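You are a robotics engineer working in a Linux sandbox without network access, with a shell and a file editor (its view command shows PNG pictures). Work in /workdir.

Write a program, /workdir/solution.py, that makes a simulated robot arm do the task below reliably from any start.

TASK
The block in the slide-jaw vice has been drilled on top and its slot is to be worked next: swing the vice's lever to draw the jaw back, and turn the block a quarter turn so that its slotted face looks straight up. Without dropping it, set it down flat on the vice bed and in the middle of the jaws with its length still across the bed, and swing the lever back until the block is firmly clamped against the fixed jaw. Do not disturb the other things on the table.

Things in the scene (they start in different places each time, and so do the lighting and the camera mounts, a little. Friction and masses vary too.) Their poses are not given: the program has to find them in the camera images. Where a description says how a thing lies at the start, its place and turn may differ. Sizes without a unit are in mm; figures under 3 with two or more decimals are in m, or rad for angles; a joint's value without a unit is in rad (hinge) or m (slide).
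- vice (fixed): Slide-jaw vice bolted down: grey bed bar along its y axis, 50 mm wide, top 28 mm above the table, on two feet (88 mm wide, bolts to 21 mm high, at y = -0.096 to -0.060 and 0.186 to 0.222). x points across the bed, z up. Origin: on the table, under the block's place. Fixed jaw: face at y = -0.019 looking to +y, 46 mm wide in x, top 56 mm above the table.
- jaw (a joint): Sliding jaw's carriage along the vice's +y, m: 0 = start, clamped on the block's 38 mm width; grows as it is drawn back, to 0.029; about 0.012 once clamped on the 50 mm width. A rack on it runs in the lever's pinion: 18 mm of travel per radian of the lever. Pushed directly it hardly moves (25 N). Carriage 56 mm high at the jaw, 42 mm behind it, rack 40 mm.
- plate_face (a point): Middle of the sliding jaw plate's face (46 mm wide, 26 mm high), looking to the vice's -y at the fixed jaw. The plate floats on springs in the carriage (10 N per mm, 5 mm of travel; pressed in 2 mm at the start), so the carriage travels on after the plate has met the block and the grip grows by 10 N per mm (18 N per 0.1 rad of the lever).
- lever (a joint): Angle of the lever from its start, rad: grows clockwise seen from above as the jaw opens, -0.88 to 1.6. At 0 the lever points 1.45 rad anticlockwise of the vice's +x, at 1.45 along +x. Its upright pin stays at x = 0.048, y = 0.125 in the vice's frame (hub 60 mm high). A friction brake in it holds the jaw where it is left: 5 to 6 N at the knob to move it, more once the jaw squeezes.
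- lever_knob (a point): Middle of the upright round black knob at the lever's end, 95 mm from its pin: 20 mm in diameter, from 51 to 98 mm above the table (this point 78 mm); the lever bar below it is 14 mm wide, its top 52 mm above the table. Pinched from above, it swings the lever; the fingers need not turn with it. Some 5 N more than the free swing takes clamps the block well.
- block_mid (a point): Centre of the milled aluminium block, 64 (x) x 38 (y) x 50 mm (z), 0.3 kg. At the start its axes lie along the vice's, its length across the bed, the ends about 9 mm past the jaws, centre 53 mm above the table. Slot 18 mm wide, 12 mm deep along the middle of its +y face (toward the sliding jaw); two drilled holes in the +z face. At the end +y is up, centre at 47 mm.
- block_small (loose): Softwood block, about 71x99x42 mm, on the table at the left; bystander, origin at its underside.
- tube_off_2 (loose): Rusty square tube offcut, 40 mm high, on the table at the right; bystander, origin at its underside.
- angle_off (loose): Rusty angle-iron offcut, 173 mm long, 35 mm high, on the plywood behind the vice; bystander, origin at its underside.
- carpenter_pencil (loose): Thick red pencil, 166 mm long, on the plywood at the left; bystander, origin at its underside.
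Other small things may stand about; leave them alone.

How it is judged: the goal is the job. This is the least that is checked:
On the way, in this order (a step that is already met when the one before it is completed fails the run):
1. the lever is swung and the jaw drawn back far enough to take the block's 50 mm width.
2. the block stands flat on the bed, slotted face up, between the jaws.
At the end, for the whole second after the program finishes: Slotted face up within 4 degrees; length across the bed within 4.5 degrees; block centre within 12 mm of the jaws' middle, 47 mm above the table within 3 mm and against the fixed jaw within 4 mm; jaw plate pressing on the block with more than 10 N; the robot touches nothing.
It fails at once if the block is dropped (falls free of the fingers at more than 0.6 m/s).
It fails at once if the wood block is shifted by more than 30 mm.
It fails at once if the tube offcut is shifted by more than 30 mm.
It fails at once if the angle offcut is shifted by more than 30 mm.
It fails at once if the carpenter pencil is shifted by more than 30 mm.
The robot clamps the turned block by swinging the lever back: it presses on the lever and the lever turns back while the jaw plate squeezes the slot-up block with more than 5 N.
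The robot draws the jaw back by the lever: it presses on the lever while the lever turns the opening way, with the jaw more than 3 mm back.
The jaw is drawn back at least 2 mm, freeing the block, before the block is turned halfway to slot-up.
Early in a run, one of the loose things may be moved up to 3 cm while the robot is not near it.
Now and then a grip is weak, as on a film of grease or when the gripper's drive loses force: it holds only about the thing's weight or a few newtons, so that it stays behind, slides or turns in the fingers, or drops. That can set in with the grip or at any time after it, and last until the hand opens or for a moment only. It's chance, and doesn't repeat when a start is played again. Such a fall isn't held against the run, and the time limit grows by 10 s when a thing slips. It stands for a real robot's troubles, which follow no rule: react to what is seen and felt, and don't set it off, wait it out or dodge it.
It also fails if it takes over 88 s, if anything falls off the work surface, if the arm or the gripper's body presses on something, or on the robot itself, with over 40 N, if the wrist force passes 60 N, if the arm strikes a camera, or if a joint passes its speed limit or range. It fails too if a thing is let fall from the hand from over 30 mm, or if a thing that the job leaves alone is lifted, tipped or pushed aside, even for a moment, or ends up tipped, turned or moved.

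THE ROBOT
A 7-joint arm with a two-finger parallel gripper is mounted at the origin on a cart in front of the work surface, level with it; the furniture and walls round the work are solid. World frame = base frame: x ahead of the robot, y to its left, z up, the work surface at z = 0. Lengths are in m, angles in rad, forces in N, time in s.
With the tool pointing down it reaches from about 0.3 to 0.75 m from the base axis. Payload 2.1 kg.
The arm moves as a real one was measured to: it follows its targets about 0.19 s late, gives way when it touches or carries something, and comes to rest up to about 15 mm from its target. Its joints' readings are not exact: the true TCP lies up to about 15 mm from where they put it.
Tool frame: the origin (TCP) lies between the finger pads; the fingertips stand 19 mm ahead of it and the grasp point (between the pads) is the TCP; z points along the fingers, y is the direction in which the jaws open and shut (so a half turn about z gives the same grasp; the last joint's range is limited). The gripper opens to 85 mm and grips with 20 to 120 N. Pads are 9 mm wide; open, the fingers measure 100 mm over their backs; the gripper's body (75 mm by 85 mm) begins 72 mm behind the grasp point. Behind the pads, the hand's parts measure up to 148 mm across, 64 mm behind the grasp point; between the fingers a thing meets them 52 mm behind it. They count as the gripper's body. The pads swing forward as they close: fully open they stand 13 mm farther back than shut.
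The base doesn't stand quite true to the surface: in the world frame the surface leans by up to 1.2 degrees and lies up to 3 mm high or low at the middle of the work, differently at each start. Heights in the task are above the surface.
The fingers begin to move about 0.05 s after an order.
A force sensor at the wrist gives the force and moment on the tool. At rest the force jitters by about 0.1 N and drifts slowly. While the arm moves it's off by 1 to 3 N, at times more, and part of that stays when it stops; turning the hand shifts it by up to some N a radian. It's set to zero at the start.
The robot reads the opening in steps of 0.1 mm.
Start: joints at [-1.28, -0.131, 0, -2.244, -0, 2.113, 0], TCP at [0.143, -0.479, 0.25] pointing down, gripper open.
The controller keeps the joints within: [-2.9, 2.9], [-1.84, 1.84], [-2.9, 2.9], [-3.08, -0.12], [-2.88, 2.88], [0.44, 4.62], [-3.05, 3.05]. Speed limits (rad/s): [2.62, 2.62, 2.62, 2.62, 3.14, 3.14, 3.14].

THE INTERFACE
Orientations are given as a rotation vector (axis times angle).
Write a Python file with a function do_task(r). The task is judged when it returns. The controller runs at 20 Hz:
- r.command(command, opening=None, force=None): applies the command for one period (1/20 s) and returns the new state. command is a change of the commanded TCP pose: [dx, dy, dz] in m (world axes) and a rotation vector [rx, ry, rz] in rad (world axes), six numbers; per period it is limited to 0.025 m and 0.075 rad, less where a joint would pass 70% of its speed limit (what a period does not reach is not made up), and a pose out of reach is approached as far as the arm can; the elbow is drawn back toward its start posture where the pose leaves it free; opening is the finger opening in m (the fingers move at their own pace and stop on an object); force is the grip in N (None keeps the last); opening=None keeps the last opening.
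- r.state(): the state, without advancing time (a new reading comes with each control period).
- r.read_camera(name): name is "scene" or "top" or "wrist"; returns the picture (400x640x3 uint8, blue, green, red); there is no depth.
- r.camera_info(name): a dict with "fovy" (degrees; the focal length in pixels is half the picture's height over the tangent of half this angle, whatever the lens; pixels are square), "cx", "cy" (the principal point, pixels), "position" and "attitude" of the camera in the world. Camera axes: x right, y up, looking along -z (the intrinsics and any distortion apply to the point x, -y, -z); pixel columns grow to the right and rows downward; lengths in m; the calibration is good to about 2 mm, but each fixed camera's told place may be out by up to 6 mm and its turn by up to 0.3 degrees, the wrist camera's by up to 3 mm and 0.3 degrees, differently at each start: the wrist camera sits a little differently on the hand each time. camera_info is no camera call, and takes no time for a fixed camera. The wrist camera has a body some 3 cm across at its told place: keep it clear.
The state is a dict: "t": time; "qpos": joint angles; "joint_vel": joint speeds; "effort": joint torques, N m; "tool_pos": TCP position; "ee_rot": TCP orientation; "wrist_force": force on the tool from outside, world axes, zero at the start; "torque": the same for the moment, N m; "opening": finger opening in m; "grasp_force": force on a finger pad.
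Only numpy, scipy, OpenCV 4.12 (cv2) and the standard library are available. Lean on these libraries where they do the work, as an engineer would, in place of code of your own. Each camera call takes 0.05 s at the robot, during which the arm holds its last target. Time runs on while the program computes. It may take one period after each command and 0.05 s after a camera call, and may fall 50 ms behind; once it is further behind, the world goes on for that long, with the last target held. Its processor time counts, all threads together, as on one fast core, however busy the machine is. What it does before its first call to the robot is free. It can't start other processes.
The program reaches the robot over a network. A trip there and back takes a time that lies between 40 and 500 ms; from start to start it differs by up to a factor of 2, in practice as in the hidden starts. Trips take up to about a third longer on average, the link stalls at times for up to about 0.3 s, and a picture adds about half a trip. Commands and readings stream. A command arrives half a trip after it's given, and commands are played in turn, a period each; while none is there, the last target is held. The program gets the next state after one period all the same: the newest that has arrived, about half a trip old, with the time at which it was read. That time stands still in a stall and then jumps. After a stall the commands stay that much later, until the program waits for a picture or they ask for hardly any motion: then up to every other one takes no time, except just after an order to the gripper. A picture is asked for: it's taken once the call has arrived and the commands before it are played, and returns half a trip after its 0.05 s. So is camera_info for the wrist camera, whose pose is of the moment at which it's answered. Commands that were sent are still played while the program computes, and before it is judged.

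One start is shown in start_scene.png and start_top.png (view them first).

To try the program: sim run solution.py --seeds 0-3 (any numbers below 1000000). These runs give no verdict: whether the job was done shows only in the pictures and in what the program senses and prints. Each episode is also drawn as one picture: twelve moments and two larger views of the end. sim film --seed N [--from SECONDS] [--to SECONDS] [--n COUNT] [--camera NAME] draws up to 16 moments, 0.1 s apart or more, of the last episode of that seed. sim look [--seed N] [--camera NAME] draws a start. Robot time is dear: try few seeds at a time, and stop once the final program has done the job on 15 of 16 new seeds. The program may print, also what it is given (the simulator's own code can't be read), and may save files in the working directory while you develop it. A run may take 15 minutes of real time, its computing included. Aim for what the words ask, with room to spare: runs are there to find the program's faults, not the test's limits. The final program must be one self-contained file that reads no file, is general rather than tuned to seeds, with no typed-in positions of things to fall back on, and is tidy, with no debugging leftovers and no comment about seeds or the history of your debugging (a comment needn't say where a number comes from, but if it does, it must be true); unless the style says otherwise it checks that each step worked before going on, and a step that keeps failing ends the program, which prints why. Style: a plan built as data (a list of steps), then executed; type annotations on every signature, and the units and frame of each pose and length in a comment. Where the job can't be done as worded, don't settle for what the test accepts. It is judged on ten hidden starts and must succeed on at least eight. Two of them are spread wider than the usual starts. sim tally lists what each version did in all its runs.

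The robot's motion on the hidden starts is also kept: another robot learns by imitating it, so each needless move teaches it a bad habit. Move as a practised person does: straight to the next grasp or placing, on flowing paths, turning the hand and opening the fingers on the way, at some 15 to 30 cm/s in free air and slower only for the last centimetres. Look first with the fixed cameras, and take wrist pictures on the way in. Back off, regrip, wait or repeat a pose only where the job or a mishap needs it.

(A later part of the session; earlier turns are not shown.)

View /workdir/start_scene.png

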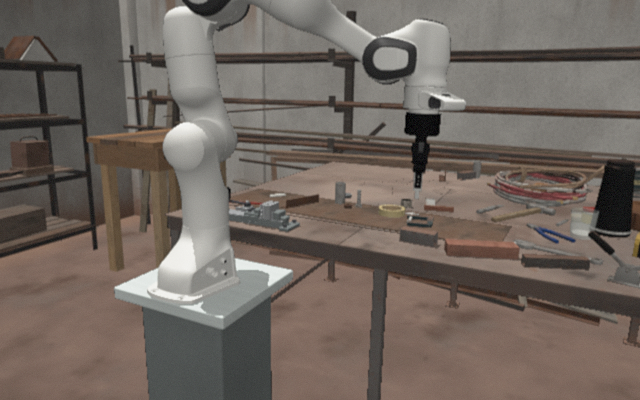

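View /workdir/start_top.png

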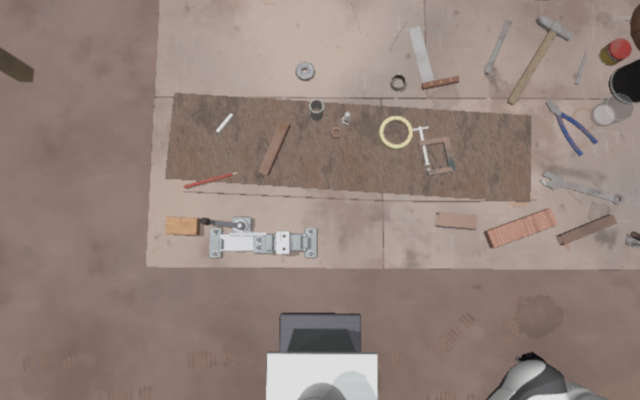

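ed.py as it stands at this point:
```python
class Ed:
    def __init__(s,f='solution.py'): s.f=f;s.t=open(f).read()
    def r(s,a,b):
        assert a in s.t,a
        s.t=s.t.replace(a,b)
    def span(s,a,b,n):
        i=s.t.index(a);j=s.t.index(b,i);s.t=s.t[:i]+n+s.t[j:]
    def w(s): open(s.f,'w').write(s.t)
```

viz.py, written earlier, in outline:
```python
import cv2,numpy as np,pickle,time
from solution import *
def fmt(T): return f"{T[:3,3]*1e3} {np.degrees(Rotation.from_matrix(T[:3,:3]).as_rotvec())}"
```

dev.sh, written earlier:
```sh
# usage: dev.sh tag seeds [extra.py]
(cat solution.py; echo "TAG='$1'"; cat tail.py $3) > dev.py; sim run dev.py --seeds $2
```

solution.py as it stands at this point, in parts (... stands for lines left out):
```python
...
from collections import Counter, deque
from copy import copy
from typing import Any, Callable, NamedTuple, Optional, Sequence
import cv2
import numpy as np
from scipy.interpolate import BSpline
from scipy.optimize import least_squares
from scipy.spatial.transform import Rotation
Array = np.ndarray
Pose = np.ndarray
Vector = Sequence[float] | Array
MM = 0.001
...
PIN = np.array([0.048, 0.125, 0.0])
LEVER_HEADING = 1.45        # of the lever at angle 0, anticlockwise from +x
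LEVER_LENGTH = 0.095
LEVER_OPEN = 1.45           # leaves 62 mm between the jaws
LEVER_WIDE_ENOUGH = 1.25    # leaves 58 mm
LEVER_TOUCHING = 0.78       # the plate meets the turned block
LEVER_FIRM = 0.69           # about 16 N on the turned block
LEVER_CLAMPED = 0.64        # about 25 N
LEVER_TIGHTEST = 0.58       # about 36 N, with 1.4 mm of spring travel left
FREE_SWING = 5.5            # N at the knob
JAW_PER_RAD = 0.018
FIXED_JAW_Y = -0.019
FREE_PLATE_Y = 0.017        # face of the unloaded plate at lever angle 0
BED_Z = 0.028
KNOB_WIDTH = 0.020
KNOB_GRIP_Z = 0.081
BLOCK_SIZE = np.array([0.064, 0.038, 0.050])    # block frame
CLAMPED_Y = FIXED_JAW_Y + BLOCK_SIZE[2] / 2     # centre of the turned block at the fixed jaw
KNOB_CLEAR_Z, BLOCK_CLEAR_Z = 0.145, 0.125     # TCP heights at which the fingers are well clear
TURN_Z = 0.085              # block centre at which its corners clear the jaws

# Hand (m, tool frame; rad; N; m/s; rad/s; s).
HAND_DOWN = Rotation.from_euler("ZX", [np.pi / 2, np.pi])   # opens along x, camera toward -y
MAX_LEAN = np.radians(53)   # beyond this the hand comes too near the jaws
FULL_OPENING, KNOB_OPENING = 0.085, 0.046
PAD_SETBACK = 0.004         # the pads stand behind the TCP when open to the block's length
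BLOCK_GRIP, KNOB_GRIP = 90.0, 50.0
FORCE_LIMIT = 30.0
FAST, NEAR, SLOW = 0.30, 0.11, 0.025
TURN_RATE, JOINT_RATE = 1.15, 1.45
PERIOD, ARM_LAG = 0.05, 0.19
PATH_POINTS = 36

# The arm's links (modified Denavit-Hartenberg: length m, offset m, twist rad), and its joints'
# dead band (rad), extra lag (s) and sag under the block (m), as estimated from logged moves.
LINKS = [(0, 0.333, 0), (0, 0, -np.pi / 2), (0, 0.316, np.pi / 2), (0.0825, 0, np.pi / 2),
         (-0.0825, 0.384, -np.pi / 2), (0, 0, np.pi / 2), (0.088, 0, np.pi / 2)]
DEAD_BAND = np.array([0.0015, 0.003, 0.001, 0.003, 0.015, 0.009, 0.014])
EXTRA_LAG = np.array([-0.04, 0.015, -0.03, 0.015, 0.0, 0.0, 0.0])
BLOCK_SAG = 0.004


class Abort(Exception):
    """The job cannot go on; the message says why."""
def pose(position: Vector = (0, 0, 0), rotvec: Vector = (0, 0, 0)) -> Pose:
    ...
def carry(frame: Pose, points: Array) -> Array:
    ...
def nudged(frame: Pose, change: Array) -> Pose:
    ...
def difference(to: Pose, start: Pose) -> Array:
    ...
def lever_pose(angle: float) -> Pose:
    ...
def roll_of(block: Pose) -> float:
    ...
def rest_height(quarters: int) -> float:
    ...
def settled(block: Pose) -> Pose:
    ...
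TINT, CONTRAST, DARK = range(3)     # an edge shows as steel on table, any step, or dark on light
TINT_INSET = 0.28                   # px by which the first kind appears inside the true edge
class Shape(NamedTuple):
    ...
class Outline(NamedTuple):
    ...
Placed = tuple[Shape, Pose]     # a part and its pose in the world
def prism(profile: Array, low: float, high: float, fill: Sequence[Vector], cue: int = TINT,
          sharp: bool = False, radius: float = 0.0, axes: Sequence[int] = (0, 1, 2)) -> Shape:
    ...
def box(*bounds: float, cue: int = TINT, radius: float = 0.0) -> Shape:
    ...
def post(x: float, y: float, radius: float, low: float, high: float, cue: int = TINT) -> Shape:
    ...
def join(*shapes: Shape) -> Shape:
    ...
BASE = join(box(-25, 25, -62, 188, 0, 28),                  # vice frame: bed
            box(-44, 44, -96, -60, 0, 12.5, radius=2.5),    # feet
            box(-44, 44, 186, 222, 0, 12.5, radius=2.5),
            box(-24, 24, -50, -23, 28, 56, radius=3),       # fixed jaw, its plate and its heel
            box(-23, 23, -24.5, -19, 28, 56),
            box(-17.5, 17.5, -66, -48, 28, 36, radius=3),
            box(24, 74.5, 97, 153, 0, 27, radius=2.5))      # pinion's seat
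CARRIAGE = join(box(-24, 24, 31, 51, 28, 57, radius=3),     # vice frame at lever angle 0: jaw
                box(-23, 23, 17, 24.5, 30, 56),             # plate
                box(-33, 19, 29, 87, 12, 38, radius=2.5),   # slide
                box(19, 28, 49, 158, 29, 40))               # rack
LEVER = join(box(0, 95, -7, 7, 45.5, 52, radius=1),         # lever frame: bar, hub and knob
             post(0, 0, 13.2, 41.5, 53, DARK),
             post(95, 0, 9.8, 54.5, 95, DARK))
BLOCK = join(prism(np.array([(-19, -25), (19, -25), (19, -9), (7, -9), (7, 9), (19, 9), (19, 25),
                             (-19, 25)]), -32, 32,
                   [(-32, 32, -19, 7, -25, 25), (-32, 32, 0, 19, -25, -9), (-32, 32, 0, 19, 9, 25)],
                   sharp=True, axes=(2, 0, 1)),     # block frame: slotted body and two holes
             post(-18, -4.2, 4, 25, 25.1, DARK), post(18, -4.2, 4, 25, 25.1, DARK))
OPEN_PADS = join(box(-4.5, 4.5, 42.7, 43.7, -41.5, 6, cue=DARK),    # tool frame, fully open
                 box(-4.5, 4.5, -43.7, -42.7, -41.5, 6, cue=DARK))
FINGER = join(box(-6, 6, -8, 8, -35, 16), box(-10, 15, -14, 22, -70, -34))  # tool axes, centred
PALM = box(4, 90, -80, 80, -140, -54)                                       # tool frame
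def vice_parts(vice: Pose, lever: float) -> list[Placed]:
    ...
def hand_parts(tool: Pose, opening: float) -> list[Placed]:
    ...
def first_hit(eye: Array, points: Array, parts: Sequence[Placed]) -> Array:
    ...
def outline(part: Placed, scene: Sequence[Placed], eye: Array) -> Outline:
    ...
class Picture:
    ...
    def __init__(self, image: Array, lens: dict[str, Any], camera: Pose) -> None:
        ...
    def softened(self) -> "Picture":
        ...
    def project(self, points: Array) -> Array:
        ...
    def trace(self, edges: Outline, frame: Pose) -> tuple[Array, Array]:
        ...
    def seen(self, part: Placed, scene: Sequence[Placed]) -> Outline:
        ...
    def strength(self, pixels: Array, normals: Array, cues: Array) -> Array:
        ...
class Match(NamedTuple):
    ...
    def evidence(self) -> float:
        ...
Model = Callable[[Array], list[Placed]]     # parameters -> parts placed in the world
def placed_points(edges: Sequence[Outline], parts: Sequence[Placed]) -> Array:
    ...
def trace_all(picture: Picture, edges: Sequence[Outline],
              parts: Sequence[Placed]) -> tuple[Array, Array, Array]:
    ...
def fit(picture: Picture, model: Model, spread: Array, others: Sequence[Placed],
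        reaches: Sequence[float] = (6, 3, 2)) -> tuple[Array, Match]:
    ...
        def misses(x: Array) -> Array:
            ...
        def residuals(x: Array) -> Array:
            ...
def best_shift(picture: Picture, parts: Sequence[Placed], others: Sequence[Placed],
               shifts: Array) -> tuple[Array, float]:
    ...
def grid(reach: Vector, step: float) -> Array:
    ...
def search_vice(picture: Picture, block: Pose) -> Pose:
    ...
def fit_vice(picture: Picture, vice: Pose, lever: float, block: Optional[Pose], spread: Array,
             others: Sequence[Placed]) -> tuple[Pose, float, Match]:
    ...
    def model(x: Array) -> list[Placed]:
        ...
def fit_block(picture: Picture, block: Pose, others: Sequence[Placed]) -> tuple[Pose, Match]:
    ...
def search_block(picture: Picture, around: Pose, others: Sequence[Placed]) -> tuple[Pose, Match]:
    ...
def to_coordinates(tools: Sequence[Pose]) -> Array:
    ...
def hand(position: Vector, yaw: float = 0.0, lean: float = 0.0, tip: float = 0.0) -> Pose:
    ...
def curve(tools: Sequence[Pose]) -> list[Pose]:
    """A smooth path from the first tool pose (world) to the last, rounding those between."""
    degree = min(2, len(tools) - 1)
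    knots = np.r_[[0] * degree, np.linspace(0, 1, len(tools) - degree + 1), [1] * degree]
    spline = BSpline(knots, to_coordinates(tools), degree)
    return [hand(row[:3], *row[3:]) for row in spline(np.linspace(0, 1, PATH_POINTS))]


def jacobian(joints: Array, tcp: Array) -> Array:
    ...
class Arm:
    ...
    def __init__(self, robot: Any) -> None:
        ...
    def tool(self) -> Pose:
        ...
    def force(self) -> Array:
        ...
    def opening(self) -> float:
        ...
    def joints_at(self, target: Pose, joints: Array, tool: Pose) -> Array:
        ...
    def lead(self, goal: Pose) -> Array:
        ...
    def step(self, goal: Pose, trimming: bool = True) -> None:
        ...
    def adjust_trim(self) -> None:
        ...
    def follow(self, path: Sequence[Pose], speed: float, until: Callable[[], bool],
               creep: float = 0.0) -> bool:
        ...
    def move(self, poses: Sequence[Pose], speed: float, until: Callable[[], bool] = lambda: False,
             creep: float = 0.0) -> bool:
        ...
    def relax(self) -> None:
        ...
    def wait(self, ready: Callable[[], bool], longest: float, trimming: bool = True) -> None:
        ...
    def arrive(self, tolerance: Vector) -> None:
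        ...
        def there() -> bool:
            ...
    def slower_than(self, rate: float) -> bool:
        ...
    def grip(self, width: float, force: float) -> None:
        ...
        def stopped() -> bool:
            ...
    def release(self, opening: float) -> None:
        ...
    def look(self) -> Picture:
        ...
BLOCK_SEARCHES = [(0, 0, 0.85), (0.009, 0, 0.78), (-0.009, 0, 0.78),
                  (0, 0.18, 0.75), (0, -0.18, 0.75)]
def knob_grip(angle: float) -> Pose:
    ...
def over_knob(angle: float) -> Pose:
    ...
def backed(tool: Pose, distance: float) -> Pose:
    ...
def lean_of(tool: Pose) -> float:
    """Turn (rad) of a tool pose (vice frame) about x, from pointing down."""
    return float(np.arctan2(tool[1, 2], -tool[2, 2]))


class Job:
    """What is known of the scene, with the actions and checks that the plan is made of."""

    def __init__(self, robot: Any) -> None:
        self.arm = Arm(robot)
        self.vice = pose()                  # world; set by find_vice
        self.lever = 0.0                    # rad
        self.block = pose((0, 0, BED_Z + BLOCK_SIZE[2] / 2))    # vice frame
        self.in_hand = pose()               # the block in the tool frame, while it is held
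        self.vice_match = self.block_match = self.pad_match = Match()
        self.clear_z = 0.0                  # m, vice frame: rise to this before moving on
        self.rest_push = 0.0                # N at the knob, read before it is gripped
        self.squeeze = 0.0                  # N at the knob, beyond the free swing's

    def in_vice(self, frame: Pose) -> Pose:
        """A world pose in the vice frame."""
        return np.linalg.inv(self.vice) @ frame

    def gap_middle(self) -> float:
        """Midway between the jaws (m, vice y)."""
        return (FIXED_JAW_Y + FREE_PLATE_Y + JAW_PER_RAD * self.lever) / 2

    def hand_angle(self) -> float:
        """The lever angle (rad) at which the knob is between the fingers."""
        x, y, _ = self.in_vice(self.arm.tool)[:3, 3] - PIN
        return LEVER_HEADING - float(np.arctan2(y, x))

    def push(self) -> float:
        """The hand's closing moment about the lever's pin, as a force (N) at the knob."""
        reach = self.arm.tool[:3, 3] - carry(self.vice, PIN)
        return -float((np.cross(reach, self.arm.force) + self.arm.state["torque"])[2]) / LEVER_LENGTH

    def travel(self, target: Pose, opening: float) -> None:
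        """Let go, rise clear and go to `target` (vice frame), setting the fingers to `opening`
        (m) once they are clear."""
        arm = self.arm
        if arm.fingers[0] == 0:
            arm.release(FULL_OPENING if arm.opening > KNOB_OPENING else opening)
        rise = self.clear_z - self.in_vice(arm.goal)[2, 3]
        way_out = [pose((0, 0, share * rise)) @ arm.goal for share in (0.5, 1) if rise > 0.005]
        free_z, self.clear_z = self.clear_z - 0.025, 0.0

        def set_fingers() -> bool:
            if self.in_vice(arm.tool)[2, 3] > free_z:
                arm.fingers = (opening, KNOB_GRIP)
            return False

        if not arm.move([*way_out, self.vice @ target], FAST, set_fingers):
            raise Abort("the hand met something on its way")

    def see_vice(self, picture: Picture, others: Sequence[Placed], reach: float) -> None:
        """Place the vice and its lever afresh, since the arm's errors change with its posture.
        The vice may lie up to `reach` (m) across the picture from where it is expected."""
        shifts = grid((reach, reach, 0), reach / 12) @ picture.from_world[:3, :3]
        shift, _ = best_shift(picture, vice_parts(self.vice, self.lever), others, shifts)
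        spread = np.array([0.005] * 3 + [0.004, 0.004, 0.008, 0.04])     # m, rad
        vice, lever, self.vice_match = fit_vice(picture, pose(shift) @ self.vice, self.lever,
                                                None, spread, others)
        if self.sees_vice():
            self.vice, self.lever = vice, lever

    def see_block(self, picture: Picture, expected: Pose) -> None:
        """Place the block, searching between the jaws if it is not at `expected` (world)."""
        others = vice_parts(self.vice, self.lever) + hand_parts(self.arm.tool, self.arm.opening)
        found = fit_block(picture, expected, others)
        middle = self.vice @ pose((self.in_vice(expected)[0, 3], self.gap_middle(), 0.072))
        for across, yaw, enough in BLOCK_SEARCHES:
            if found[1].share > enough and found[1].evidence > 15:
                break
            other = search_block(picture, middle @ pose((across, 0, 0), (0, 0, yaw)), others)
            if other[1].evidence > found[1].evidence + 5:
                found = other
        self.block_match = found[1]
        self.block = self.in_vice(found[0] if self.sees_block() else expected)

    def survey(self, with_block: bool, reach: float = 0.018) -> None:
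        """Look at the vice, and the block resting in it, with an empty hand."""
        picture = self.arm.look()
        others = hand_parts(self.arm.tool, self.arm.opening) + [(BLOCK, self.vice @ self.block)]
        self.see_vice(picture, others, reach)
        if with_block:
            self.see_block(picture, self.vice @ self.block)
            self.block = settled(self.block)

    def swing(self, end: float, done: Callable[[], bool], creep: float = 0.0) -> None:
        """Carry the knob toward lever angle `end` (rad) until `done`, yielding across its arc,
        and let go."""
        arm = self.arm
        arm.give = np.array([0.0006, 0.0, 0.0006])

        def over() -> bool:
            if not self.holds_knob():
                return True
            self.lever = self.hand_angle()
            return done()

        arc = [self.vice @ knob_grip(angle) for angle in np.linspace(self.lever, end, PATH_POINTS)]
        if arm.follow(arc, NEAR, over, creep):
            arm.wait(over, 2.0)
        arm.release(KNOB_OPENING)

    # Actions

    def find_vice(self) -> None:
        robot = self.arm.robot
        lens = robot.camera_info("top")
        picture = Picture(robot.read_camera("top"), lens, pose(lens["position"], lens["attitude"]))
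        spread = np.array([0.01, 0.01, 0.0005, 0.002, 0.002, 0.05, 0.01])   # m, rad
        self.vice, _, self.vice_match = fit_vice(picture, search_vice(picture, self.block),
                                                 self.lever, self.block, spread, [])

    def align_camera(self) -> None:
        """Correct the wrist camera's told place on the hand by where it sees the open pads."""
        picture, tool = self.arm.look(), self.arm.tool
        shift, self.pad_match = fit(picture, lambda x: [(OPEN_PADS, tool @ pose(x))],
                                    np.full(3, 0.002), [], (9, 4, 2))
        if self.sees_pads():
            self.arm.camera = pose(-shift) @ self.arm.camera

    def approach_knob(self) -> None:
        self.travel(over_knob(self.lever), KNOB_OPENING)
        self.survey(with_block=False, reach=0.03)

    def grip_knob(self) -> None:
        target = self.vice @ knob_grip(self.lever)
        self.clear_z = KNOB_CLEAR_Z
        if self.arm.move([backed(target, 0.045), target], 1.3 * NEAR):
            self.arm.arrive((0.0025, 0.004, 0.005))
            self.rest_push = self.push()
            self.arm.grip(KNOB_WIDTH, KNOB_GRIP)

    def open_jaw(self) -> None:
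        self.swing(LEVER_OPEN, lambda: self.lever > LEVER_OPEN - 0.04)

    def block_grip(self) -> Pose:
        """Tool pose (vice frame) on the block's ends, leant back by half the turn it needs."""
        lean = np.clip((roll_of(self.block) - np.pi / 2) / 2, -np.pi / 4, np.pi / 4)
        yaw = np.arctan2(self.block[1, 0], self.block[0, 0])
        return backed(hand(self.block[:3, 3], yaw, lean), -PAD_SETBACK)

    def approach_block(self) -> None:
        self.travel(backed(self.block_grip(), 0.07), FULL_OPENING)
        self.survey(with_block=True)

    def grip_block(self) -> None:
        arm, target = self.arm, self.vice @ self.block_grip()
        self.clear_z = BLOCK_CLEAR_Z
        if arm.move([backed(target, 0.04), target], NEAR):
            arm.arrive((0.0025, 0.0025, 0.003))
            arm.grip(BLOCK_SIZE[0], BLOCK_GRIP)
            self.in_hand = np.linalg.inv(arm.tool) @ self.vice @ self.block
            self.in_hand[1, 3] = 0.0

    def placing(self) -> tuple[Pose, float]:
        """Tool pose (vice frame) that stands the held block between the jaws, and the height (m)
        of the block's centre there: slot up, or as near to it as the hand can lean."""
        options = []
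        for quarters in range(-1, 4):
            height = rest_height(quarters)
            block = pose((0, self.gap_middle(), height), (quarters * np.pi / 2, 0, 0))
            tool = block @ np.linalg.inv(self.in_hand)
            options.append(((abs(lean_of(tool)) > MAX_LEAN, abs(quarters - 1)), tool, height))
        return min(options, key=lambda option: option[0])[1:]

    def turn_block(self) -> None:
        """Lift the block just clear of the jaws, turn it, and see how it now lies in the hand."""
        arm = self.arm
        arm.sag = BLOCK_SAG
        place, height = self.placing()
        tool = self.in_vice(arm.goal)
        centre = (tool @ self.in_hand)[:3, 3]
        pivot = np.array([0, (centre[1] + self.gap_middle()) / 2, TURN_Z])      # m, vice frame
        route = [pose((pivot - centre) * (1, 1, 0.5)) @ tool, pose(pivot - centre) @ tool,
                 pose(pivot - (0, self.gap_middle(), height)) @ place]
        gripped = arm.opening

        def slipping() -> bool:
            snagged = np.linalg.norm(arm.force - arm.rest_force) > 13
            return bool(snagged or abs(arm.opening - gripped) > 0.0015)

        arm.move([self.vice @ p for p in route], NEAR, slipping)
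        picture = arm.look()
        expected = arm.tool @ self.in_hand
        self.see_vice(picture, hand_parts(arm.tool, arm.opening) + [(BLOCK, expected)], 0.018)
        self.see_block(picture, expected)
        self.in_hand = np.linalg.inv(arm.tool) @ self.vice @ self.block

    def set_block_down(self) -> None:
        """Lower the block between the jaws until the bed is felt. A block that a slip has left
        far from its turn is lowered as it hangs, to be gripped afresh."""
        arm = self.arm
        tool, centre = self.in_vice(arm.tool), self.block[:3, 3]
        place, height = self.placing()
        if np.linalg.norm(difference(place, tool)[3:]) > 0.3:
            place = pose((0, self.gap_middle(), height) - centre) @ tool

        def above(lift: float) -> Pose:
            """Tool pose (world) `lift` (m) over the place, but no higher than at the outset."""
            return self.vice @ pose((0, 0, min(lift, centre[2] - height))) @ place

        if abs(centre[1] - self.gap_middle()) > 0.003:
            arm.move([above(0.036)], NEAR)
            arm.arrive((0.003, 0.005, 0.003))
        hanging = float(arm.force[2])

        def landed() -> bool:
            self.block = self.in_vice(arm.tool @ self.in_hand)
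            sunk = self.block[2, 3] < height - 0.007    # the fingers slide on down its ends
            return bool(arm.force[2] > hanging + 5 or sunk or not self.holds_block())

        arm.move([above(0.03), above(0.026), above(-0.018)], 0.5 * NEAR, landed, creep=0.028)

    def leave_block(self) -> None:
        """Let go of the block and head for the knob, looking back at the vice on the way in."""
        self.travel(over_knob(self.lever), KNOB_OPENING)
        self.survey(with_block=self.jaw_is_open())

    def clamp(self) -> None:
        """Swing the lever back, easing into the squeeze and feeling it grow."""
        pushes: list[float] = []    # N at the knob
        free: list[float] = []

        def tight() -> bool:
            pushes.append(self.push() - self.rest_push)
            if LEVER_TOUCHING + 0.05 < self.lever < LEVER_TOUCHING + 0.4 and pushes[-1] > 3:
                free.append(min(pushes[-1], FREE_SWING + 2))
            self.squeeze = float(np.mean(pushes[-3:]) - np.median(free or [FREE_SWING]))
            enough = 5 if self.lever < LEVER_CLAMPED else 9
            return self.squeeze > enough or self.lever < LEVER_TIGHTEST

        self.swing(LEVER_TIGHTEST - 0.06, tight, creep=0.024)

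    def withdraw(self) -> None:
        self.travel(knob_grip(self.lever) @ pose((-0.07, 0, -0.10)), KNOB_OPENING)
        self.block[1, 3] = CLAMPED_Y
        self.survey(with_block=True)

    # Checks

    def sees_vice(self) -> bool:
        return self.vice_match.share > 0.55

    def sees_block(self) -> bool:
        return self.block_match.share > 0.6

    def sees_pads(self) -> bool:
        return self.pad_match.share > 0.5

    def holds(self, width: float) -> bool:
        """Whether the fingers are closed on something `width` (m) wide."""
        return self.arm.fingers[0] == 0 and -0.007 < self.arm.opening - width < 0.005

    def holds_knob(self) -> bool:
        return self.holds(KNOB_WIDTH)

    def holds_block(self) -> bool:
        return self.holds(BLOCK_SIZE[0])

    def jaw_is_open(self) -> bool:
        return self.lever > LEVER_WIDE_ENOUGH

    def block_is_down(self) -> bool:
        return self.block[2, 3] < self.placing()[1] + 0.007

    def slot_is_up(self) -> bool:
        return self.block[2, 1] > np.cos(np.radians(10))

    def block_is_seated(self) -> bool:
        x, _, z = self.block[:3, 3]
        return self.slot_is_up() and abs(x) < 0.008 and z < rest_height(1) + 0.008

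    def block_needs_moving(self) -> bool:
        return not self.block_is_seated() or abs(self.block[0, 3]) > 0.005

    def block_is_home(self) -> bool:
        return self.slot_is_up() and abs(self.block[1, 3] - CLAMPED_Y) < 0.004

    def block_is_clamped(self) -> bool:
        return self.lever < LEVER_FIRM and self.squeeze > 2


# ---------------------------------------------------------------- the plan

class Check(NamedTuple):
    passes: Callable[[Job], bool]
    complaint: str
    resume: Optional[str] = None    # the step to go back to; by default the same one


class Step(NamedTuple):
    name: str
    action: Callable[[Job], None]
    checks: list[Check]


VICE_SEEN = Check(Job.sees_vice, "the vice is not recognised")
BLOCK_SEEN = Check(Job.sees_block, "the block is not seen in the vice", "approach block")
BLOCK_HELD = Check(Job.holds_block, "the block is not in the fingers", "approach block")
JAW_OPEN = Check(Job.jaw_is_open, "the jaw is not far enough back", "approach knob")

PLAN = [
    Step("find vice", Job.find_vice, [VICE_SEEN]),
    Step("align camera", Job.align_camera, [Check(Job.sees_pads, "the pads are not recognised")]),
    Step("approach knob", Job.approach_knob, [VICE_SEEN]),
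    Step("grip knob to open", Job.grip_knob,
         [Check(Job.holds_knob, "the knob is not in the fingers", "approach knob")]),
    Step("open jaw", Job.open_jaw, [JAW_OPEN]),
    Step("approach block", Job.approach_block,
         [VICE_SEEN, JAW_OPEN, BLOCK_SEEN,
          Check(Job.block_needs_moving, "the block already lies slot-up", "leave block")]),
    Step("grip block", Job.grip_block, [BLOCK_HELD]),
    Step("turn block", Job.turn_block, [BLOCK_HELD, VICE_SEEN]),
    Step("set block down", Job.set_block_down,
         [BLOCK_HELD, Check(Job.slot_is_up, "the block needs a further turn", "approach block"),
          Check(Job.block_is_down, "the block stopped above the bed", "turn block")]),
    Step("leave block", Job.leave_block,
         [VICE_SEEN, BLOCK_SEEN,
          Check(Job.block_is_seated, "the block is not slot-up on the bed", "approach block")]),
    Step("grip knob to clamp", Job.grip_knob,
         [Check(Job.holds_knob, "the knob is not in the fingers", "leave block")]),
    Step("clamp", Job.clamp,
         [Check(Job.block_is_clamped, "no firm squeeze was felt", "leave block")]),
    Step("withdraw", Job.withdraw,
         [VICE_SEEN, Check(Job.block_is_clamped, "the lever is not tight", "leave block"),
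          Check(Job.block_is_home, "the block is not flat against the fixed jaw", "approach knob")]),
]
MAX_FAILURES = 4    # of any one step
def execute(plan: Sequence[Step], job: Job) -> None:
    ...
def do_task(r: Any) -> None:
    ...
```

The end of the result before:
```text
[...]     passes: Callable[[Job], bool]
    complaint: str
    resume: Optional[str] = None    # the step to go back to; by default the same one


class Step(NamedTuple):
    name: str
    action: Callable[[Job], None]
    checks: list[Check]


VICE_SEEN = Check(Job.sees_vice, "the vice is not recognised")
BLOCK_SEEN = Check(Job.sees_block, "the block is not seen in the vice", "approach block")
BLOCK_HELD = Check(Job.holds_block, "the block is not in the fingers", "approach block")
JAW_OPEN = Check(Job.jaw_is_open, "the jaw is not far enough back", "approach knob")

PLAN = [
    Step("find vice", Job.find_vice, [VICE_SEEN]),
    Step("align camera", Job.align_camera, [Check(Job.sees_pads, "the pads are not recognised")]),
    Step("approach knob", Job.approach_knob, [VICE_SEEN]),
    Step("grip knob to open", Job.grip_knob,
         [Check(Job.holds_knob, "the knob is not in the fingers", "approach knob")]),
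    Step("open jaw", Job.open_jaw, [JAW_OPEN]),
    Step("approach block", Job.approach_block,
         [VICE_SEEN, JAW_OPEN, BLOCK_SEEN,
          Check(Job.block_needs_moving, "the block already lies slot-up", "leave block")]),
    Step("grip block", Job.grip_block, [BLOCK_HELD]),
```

```bash
cd /workdir; python3 - <<'E'
from ed import Ed
e=Ed()
e.r('-0.007 < self.arm.opening','-0.010 < self.arm.opening')
e.r('''        self.lever = 0.0                    # rad
''','''        self.lever = 0.0                    # rad
        self.lever_lost = False             # the knob has slipped, so that angle is in doubt
''')
e.r('''        spread = np.array([0.005] * 3 + [0.004''','''        if self.lever_lost:
            soft, lever_at = picture.softened(), np.arange(-0.1, 1.6, 0.04)     # rad
            self.lever = max(lever_at, key=lambda angle: best_shift(
                soft, [(LEVER, self.vice @ lever_pose(angle))], others, shift[None])[1])
        spread = np.array([0.005] * 3 + [0.004''')
e.r('lever_at','angles')
e.r('self.vice, self.lever = vice, lever','self.vice, self.lever, self.lever_lost = vice, lever, False')
e.r('''            if not self.holds_knob():
                return True''','''            if not self.holds_knob():
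                self.lever_lost = True
                return True''')
e.r('return self.lever > LEVER_WIDE_ENOUGH','return self.lever > LEVER_WIDE_ENOUGH and not self.lever_lost')
e.r('KNOB_CLEAR_Z, BLOCK_CLEAR_Z = 0.145, 0.125  ','KNOB_CLEAR_Z, BLOCK_CLEAR_Z = 0.145, 0.125   ')
e.span('# Hand (m, tool','PATH_POINTS','''# The hand and its pace.
HAND_DOWN = Rotation.from_euler("ZX", [np.pi / 2, np.pi])   # opens along x, camera toward -y
MAX_LEAN = np.radians(53)                   # beyond this the hand comes too near the jaws
FULL_OPENING, KNOB_OPENING = 0.085, 0.046   # m between the pads
PAD_SETBACK = 0.004                         # m, tool z: pads behind the TCP when on the block
BLOCK_GRIP, KNOB_GRIP = 90.0, 50.0          # N
FORCE_LIMIT = 30.0                          # N at the wrist that stops any move
FAST, NEAR, SLOW = 0.30, 0.11, 0.025        # m/s
TURN_RATE, JOINT_RATE = 1.15, 1.45          # rad/s
PERIOD, ARM_LAG = 0.05, 0.19                # s
''')
e.span("# The arm's links",'LINKS =',"# The arm's links (modified Denavit-Hartenberg: length m, offset m, twist rad).\n")
e.r('DEAD_BAND = np',"# Estimated from logged moves: each joint's dead band (rad) and its lag relative to the wrist\n# joints (s), and the TCP's sag under the block (m, world z).\nDEAD_BAND = np")
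e.w()
E
(echo "STEP='clamp';AT=6;LEN=12;OPEN=0.07"; cat inj.py) > x.py; sh dev.sh f 28 x.py | tail -14
python3 - <<'E'
from viz import *
import glob
class A:pass
o=[]
for f in glob.glob('data/[c-f]_*'):
  for p in pickle.load(open(f,'rb'))['pics'][2:]:
    if p['step'] in('approach knob','leave block','withdraw'):
        j=Job.__new__(Job);j.vice=pose((.003,-.003,.002))@p['vice'];j.lever=p['lever']+.35;j.lever_lost=True
        j.see_vice(Picture(p['im'],p['lens'],p['cam']),hand_parts(p['tool'],p['opening'])+[(BLOCK,p['vice']@p['block'])],.018);o.append(abs(j.lever-p['lever']))
print(len(o),max(o))
E
```

```text
     18.4 turn block         F 6.5 o62.1 L1.37 V[489.4 118.9   3.4][ 0.1 -1.  -7.7] 0.83 B[ 6.4 10.1 92.7][91.8  0.5 -0.4] 0.96
     20.7 set block down     F 3.9 o62.1 L1.37 err[0. 0. 0.] gf 104 sq 0.0 B[-0.3 11.5 48.9][90.4 -0.3  0.2]
     24.8 leave block        F 5.5 o46.0 L1.39 V[498.3 116.    8.5][-0.1 -1.  -8. ] 0.85 B[ 0.1  9.1 47. ][90.  -0.4  0.5] 0.90
     26.6 grip knob to clamp F12.7 o17.8 L1.39 err[-1.3 -0.1  3.3] gf 51 sq 0.0 B[ 0.1  9.1 47. ][90.  -0.4  0.5]
     27.1 clamp              F 4.2 o38.8 L1.37 err[ 1.3  3.4 -1. ] gf 0 sq -1.9 B[ 0.1  9.1 47. ][90.  -0.4  0.5]
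    At 27.1 s, after 'clamp', no firm squeeze was felt; going on from 'leave block'.
     28.8 leave block        F 1.9 o46.0 L1.37 V[497.3 114.8   6.6][-0.2 -1.  -8. ] 0.91 B[ 0.1  9.1 47. ][90.  -0.4  0.5] 0.90
     31.0 grip knob to clamp F13.2 o18.2 L1.37 err[-0.3  0.9  1.1] gf 51 sq -1.9 B[ 0.1  9.1 47. ][90.  -0.4  0.5]
     33.3 clamp              F 5.4 o40.4 L0.60 err[ 1.2  0.4 -1.3] gf 0 sq 5.2 B[ 0.1  9.1 47. ][90.  -0.4  0.5]
     35.2 withdraw           F 2.5 o46.0 L0.61 V[499.  116.8   8.5][-0.5 -1.1 -8. ] 0.91 B[ 0.3  5.4 47. ][90.  -0.2  0.6] 0.93
    Clamped slot-up: lever at 0.61 rad, 5.2 N over the free swing; block +0.3 mm from the jaws' middle and -0.6 mm from the fixed jaw.
    data/f_402217.pkl
seed 28 drawn, picture: /workdir/pics/film_13_28.png
1 run
28 0.006416062550894164
```

```bash
cd /workdir; sim run solution.py --seeds 100-107
```

```text
seed 100: ran (31.35 s, 0.56 s of it while the program computed)
  peaks (forces smoothed over 0.04 s; joint_speed as a share of its limit): {'wrist_N': 8.29, 'joint_speed': 0.5}
  printed:
    Clamped slot-up: lever at 0.62 rad, 5.1 N over the free swing; block +3.6 mm from the jaws' middle and -0.3 mm from the fixed jaw.
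seed 101: ran (32.52 s, 0.56 s of it while the program computed)
  peaks (forces smoothed over 0.04 s; joint_speed as a share of its limit): {'wrist_N': 11.82, 'joint_speed': 0.5}
  printed:
    Clamped slot-up: lever at 0.62 rad, 5.1 N over the free swing; block -0.0 mm from the jaws' middle and -0.8 mm from the fixed jaw.
seed 102: ran (32.92 s, 0.56 s of it while the program computed)
  peaks (forces smoothed over 0.04 s; joint_speed as a share of its limit): {'wrist_N': 8.8, 'joint_speed': 0.5}
  printed:
    Clamped slot-up: lever at 0.62 rad, 5.5 N over the free swing; block +1.4 mm from the jaws' middle and -0.2 mm from the fixed jaw.
seed 103: ran (32.08 s, 0.56 s of it while the program computed)
  peaks (forces smoothed over 0.04 s; joint_speed as a share of its limit): {'wrist_N': 8.3, 'joint_speed': 0.5}
  printed:
    Clamped slot-up: lever at 0.62 rad, 5.1 N over the free swing; block +2.3 mm from the jaws' middle and -0.5 mm from the fixed jaw.
seed 104: ran (31.29 s, 0.56 s of it while the program computed)
  peaks (forces smoothed over 0.04 s; joint_speed as a share of its limit): {'wrist_N': 9.22, 'joint_speed': 0.5}
  printed:
    Clamped slot-up: lever at 0.61 rad, 5.2 N over the free swing; block +3.4 mm from the jaws' middle and -0.3 mm from the fixed jaw.
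seed 105: ran (33.12 s, 0.59 s of it while the program computed)
  peaks (forces smoothed over 0.04 s; joint_speed as a share of its limit): {'wrist_N': 8.57, 'joint_speed': 0.5}
  printed:
    Clamped slot-up: lever at 0.61 rad, 5.1 N over the free swing; block +2.8 mm from the jaws' middle and -0.8 mm from the fixed jaw.
seed 106: ran (32.48 s, 0.53 s of it while the program computed)
  peaks (forces smoothed over 0.04 s; joint_speed as a share of its limit): {'wrist_N': 13.01, 'joint_speed': 0.5}
  printed:
    Clamped slot-up: lever at 0.61 rad, 5.2 N over the free swing; block +1.5 mm from the jaws' middle and -0.3 mm from the fixed jaw.
seed 107: ran (32.07 s, 0.57 s of it while the program computed)
  peaks (forces smoothed over 0.04 s; joint_speed as a share of its limit): {'wrist_N': 12.21, 'joint_speed': 0.49}
  printed:
    Clamped slot-up: lever at 0.61 rad, 5.5 N over the free swing; block +3.0 mm from the jaws' middle and -0.7 mm from the fixed jaw.
seed 100 drawn, picture: /workdir/pics/film_21_100.png
seed 101 drawn, picture: /workdir/pics/film_21_101.png
seed 102 drawn, picture: /workdir/pics/film_21_102.png
seed 103 drawn, picture: /workdir/pics/film_21_103.png
seed 104 drawn, picture: /workdir/pics/film_21_104.png
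seed 105 drawn, picture: /workdir/pics/film_21_105.png
seed 106 drawn, picture: /workdir/pics/film_21_106.png
seed 107 drawn, picture: /workdir/pics/film_21_107.png
8 run
```

View /workdir/pics/film_21_106.png

```bash
cd /workdir; sim run solution.py --seeds 108-115 | grep -v drawn; sim tally; python3 -c "
import cv2,glob,numpy as np
c=[]
for s in range(100,116):
    i=cv2.imread(glob.glob(f'pics/film_*_{s}.png')[0])[675:1000,100:500].copy();cv2.putText(i,str(s),(5,315),0,.8,(0,255,255),2);c.append(i)
cv2.imwrite('m.png',np.vstack([np.hstack(c[i:i+4]) for i in range(0,16,4)]))"
```

View /workdir/m.png

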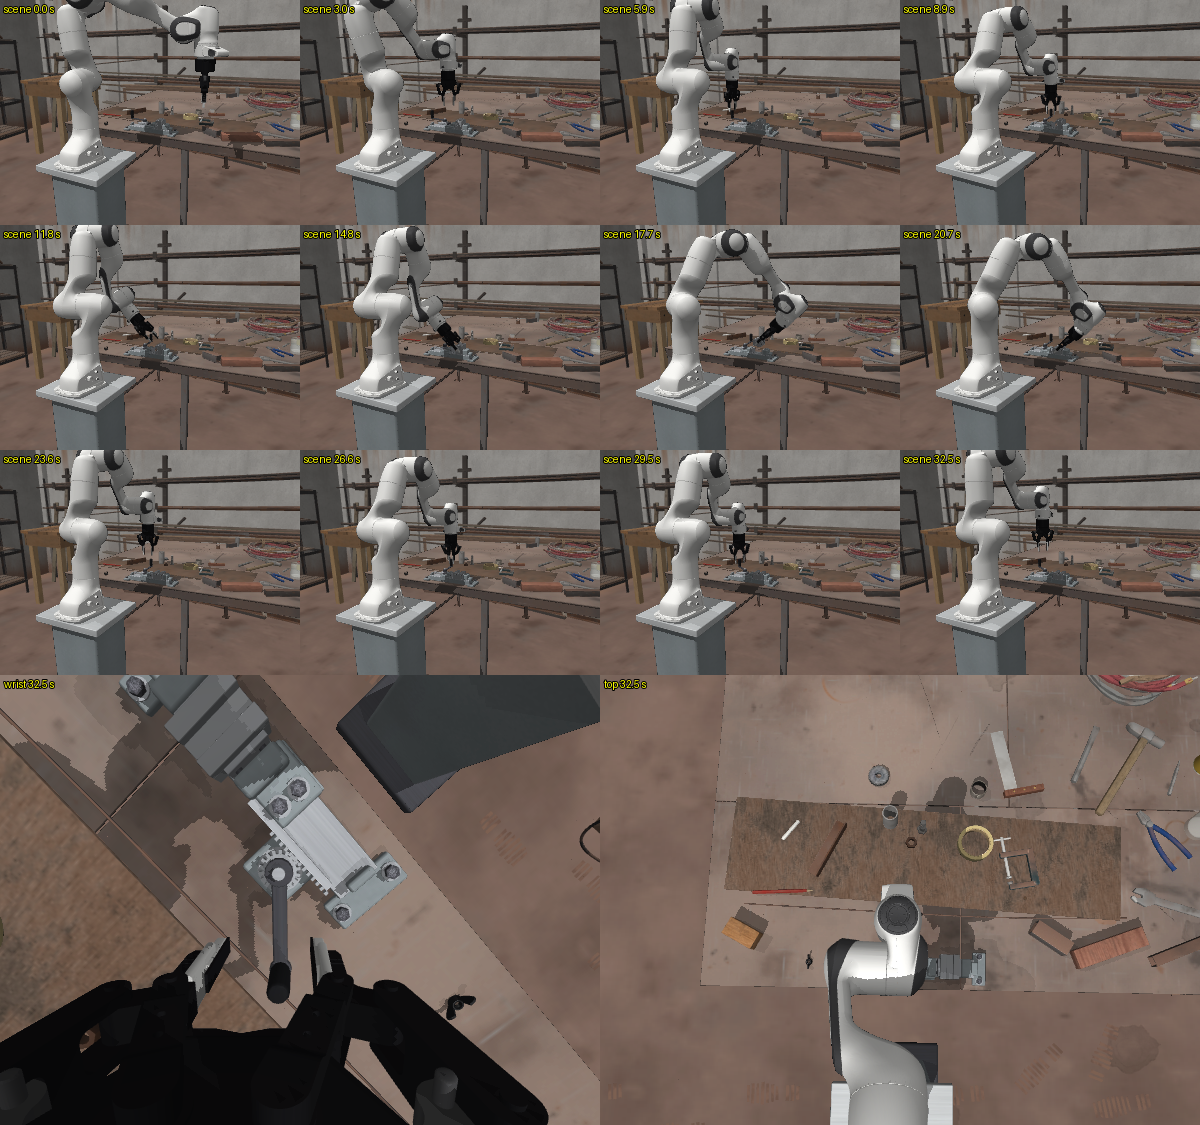

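```text
seed 108: ran (32.65 s, 0.97 s of it while the program computed)
  peaks (forces smoothed over 0.04 s; joint_speed as a share of its limit): {'wrist_N': 13.09, 'joint_speed': 0.52}
  printed:
    Clamped slot-up: lever at 0.63 rad, 5.1 N over the free swing; block -0.1 mm from the jaws' middle and -0.4 mm from the fixed jaw.
seed 109: ran (32.37 s, 0.53 s of it while the program computed)
  peaks (forces smoothed over 0.04 s; joint_speed as a share of its limit): {'wrist_N': 11.73, 'joint_speed': 0.52}
  printed:
    Clamped slot-up: lever at 0.62 rad, 5.1 N over the free swing; block +1.4 mm from the jaws' middle and -0.6 mm from the fixed jaw.
seed 110: ran (33.17 s, 0.54 s of it while the program computed)
  peaks (forces smoothed over 0.04 s; joint_speed as a share of its limit): {'wrist_N': 12.65, 'joint_speed': 0.5}
  printed:
    Clamped slot-up: lever at 0.62 rad, 5.0 N over the free swing; block +2.3 mm from the jaws' middle and -0.2 mm from the fixed jaw.
seed 111: ran (31.4 s, 0.57 s of it while the program computed)
  peaks (forces smoothed over 0.04 s; joint_speed as a share of its limit): {'wrist_N': 10.51, 'joint_speed': 0.5}
  printed:
    Clamped slot-up: lever at 0.61 rad, 5.1 N over the free swing; block +2.2 mm from the jaws' middle and -0.3 mm from the fixed jaw.
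seed 112: ran (33.58 s, 0.56 s of it while the program computed)
  peaks (forces smoothed over 0.04 s; joint_speed as a share of its limit): {'wrist_N': 14.67, 'joint_speed': 0.51}
  printed:
    Clamped slot-up: lever at 0.61 rad, 5.0 N over the free swing; block -1.2 mm from the jaws' middle and -0.7 mm from the fixed jaw.
seed 113: ran (30.5 s, 0.57 s of it while the program computed)
  peaks (forces smoothed over 0.04 s; joint_speed as a share of its limit): {'wrist_N': 8.45, 'joint_speed': 0.5}
  printed:
    Clamped slot-up: lever at 0.61 rad, 5.0 N over the free swing; block +3.3 mm from the jaws' middle and -0.9 mm from the fixed jaw.
seed 114: ran (30.87 s, 0.57 s of it while the program computed)
  peaks (forces smoothed over 0.04 s; joint_speed as a share of its limit): {'wrist_N': 13.94, 'joint_speed': 0.48}
  printed:
    Clamped slot-up: lever at 0.61 rad, 5.2 N over the free swing; block +1.8 mm from the jaws' middle and -0.8 mm from the fixed jaw.
seed 115: ran (32.13 s, 0.55 s of it while the program computed)
  peaks (forces smoothed over 0.04 s; joint_speed as a share of its limit): {'wrist_N': 14.64, 'joint_speed': 0.49}
  printed:
    Clamped slot-up: lever at 0.61 rad, 5.1 N over the free swing; block -0.8 mm from the jaws' middle and -0.7 mm from the fixed jaw.
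8 run
version 1, probe.py: 1 runs, on seeds 0; peak wrist force 1 N, highest fall 0 mm, largest shift of a thing to be left alone 0 mm
version 2, dev.py: 1 runs, on seeds 1; peak wrist force 12 N, highest fall 0 mm, largest shift of a thing to be left alone 0 mm
version 3, dev.py: 2 runs, on seeds 2-3; peak wrist force 11 N, highest fall 0 mm, largest shift of a thing to be left alone 0 mm
version 4, dev.py: 4 runs, on seeds 20-23; peak wrist force 14 N, highest fall 0 mm, largest shift of a thing to be left alone 0 mm
version 5, dev.py: 1 runs, on seeds 4; peak wrist force 8 N, highest fall 6 mm, largest shift of a thing to be left alone 0 mm
version 6, dev.py: 1 runs, on seeds 5; peak wrist force 25 N, highest fall 0 mm, largest shift of a thing to be left alone 0 mm
version 7, dev.py: 1 runs, on seeds 6; peak wrist force 12 N, highest fall 0 mm, largest shift of a thing to be left alone 0 mm
version 8, dev.py: 1 runs, on seeds 7; peak wrist force 11 N, highest fall 7 mm, largest shift of a thing to be left alone 0 mm
version 9, dev.py: 1 runs, on seeds 28; peak wrist force 15 N, highest fall 0 mm, largest shift of a thing to be left alone 0 mm
version 10, solution.py as it stands: 16 runs, on seeds 100-115; peak wrist force 15 N, highest fall 0 mm, largest shift of a thing to be left alone 0 mm
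```

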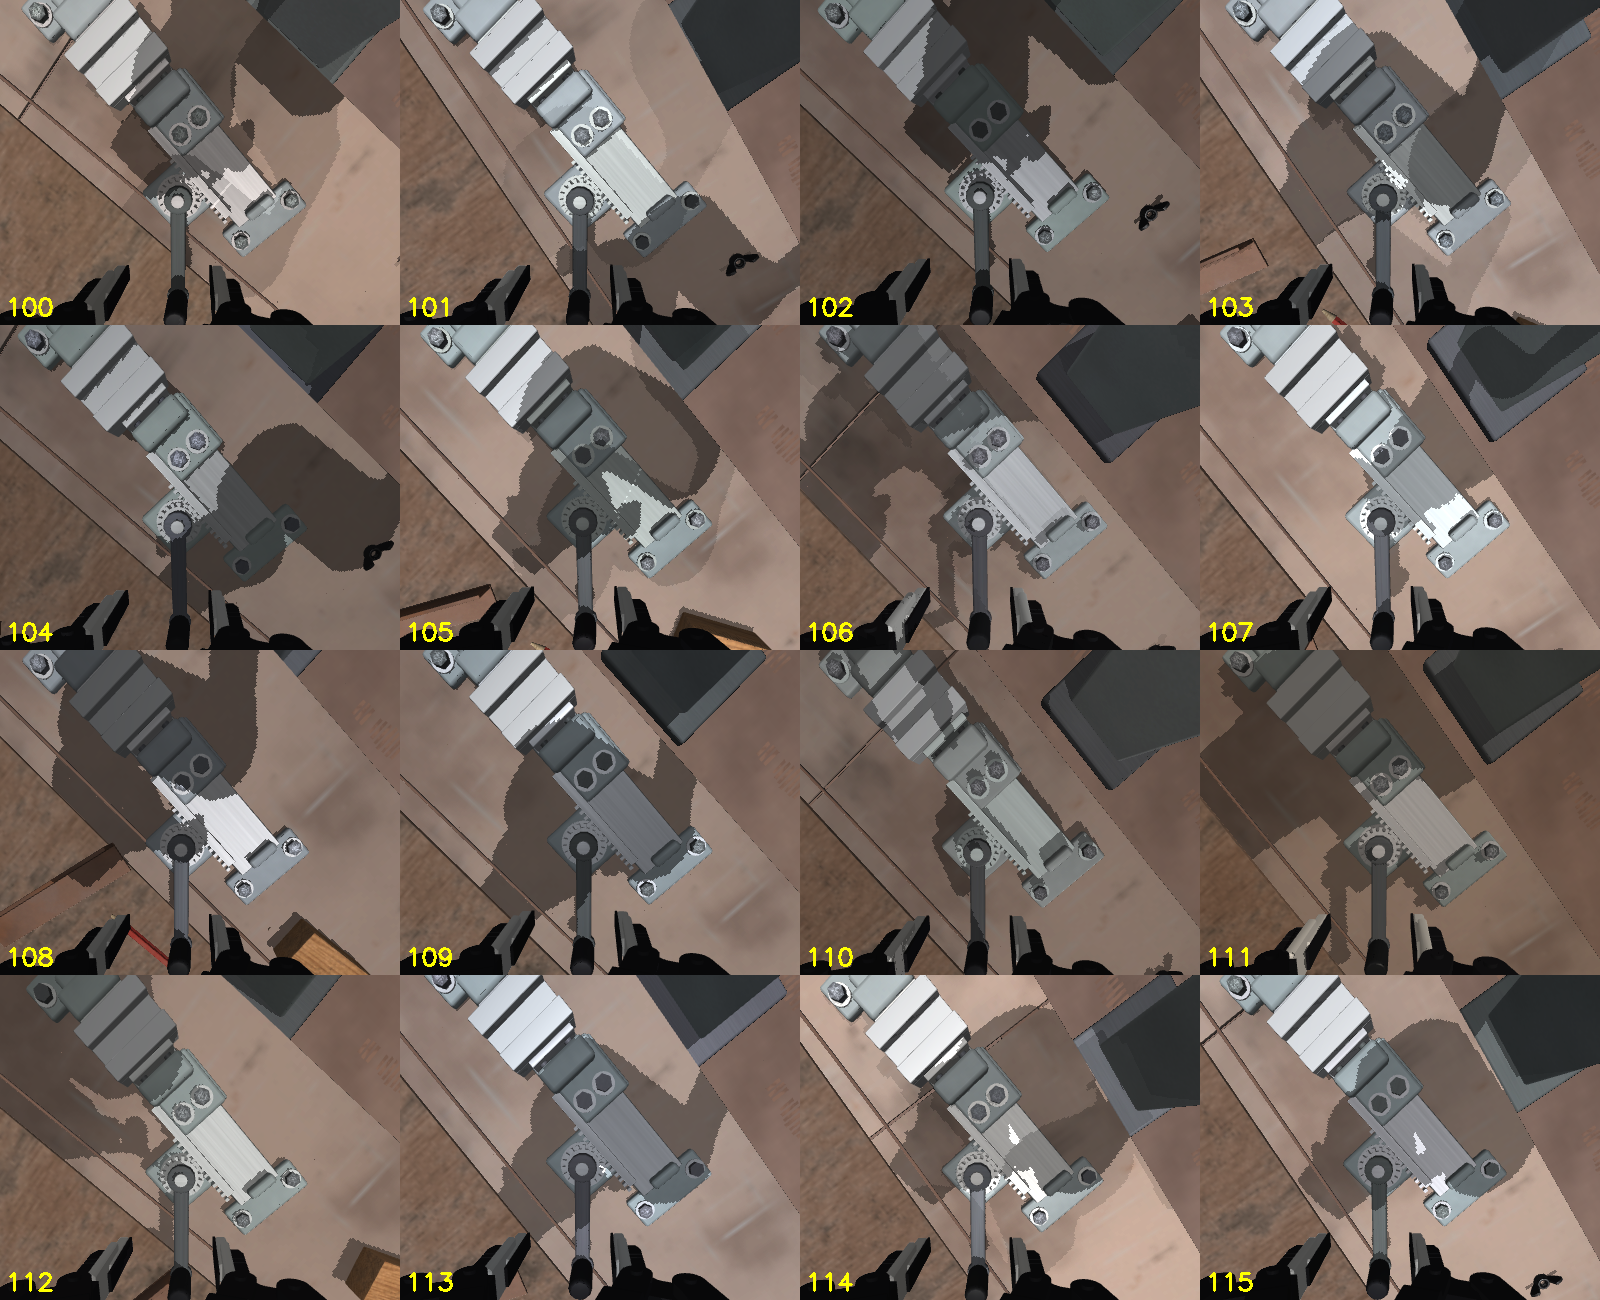

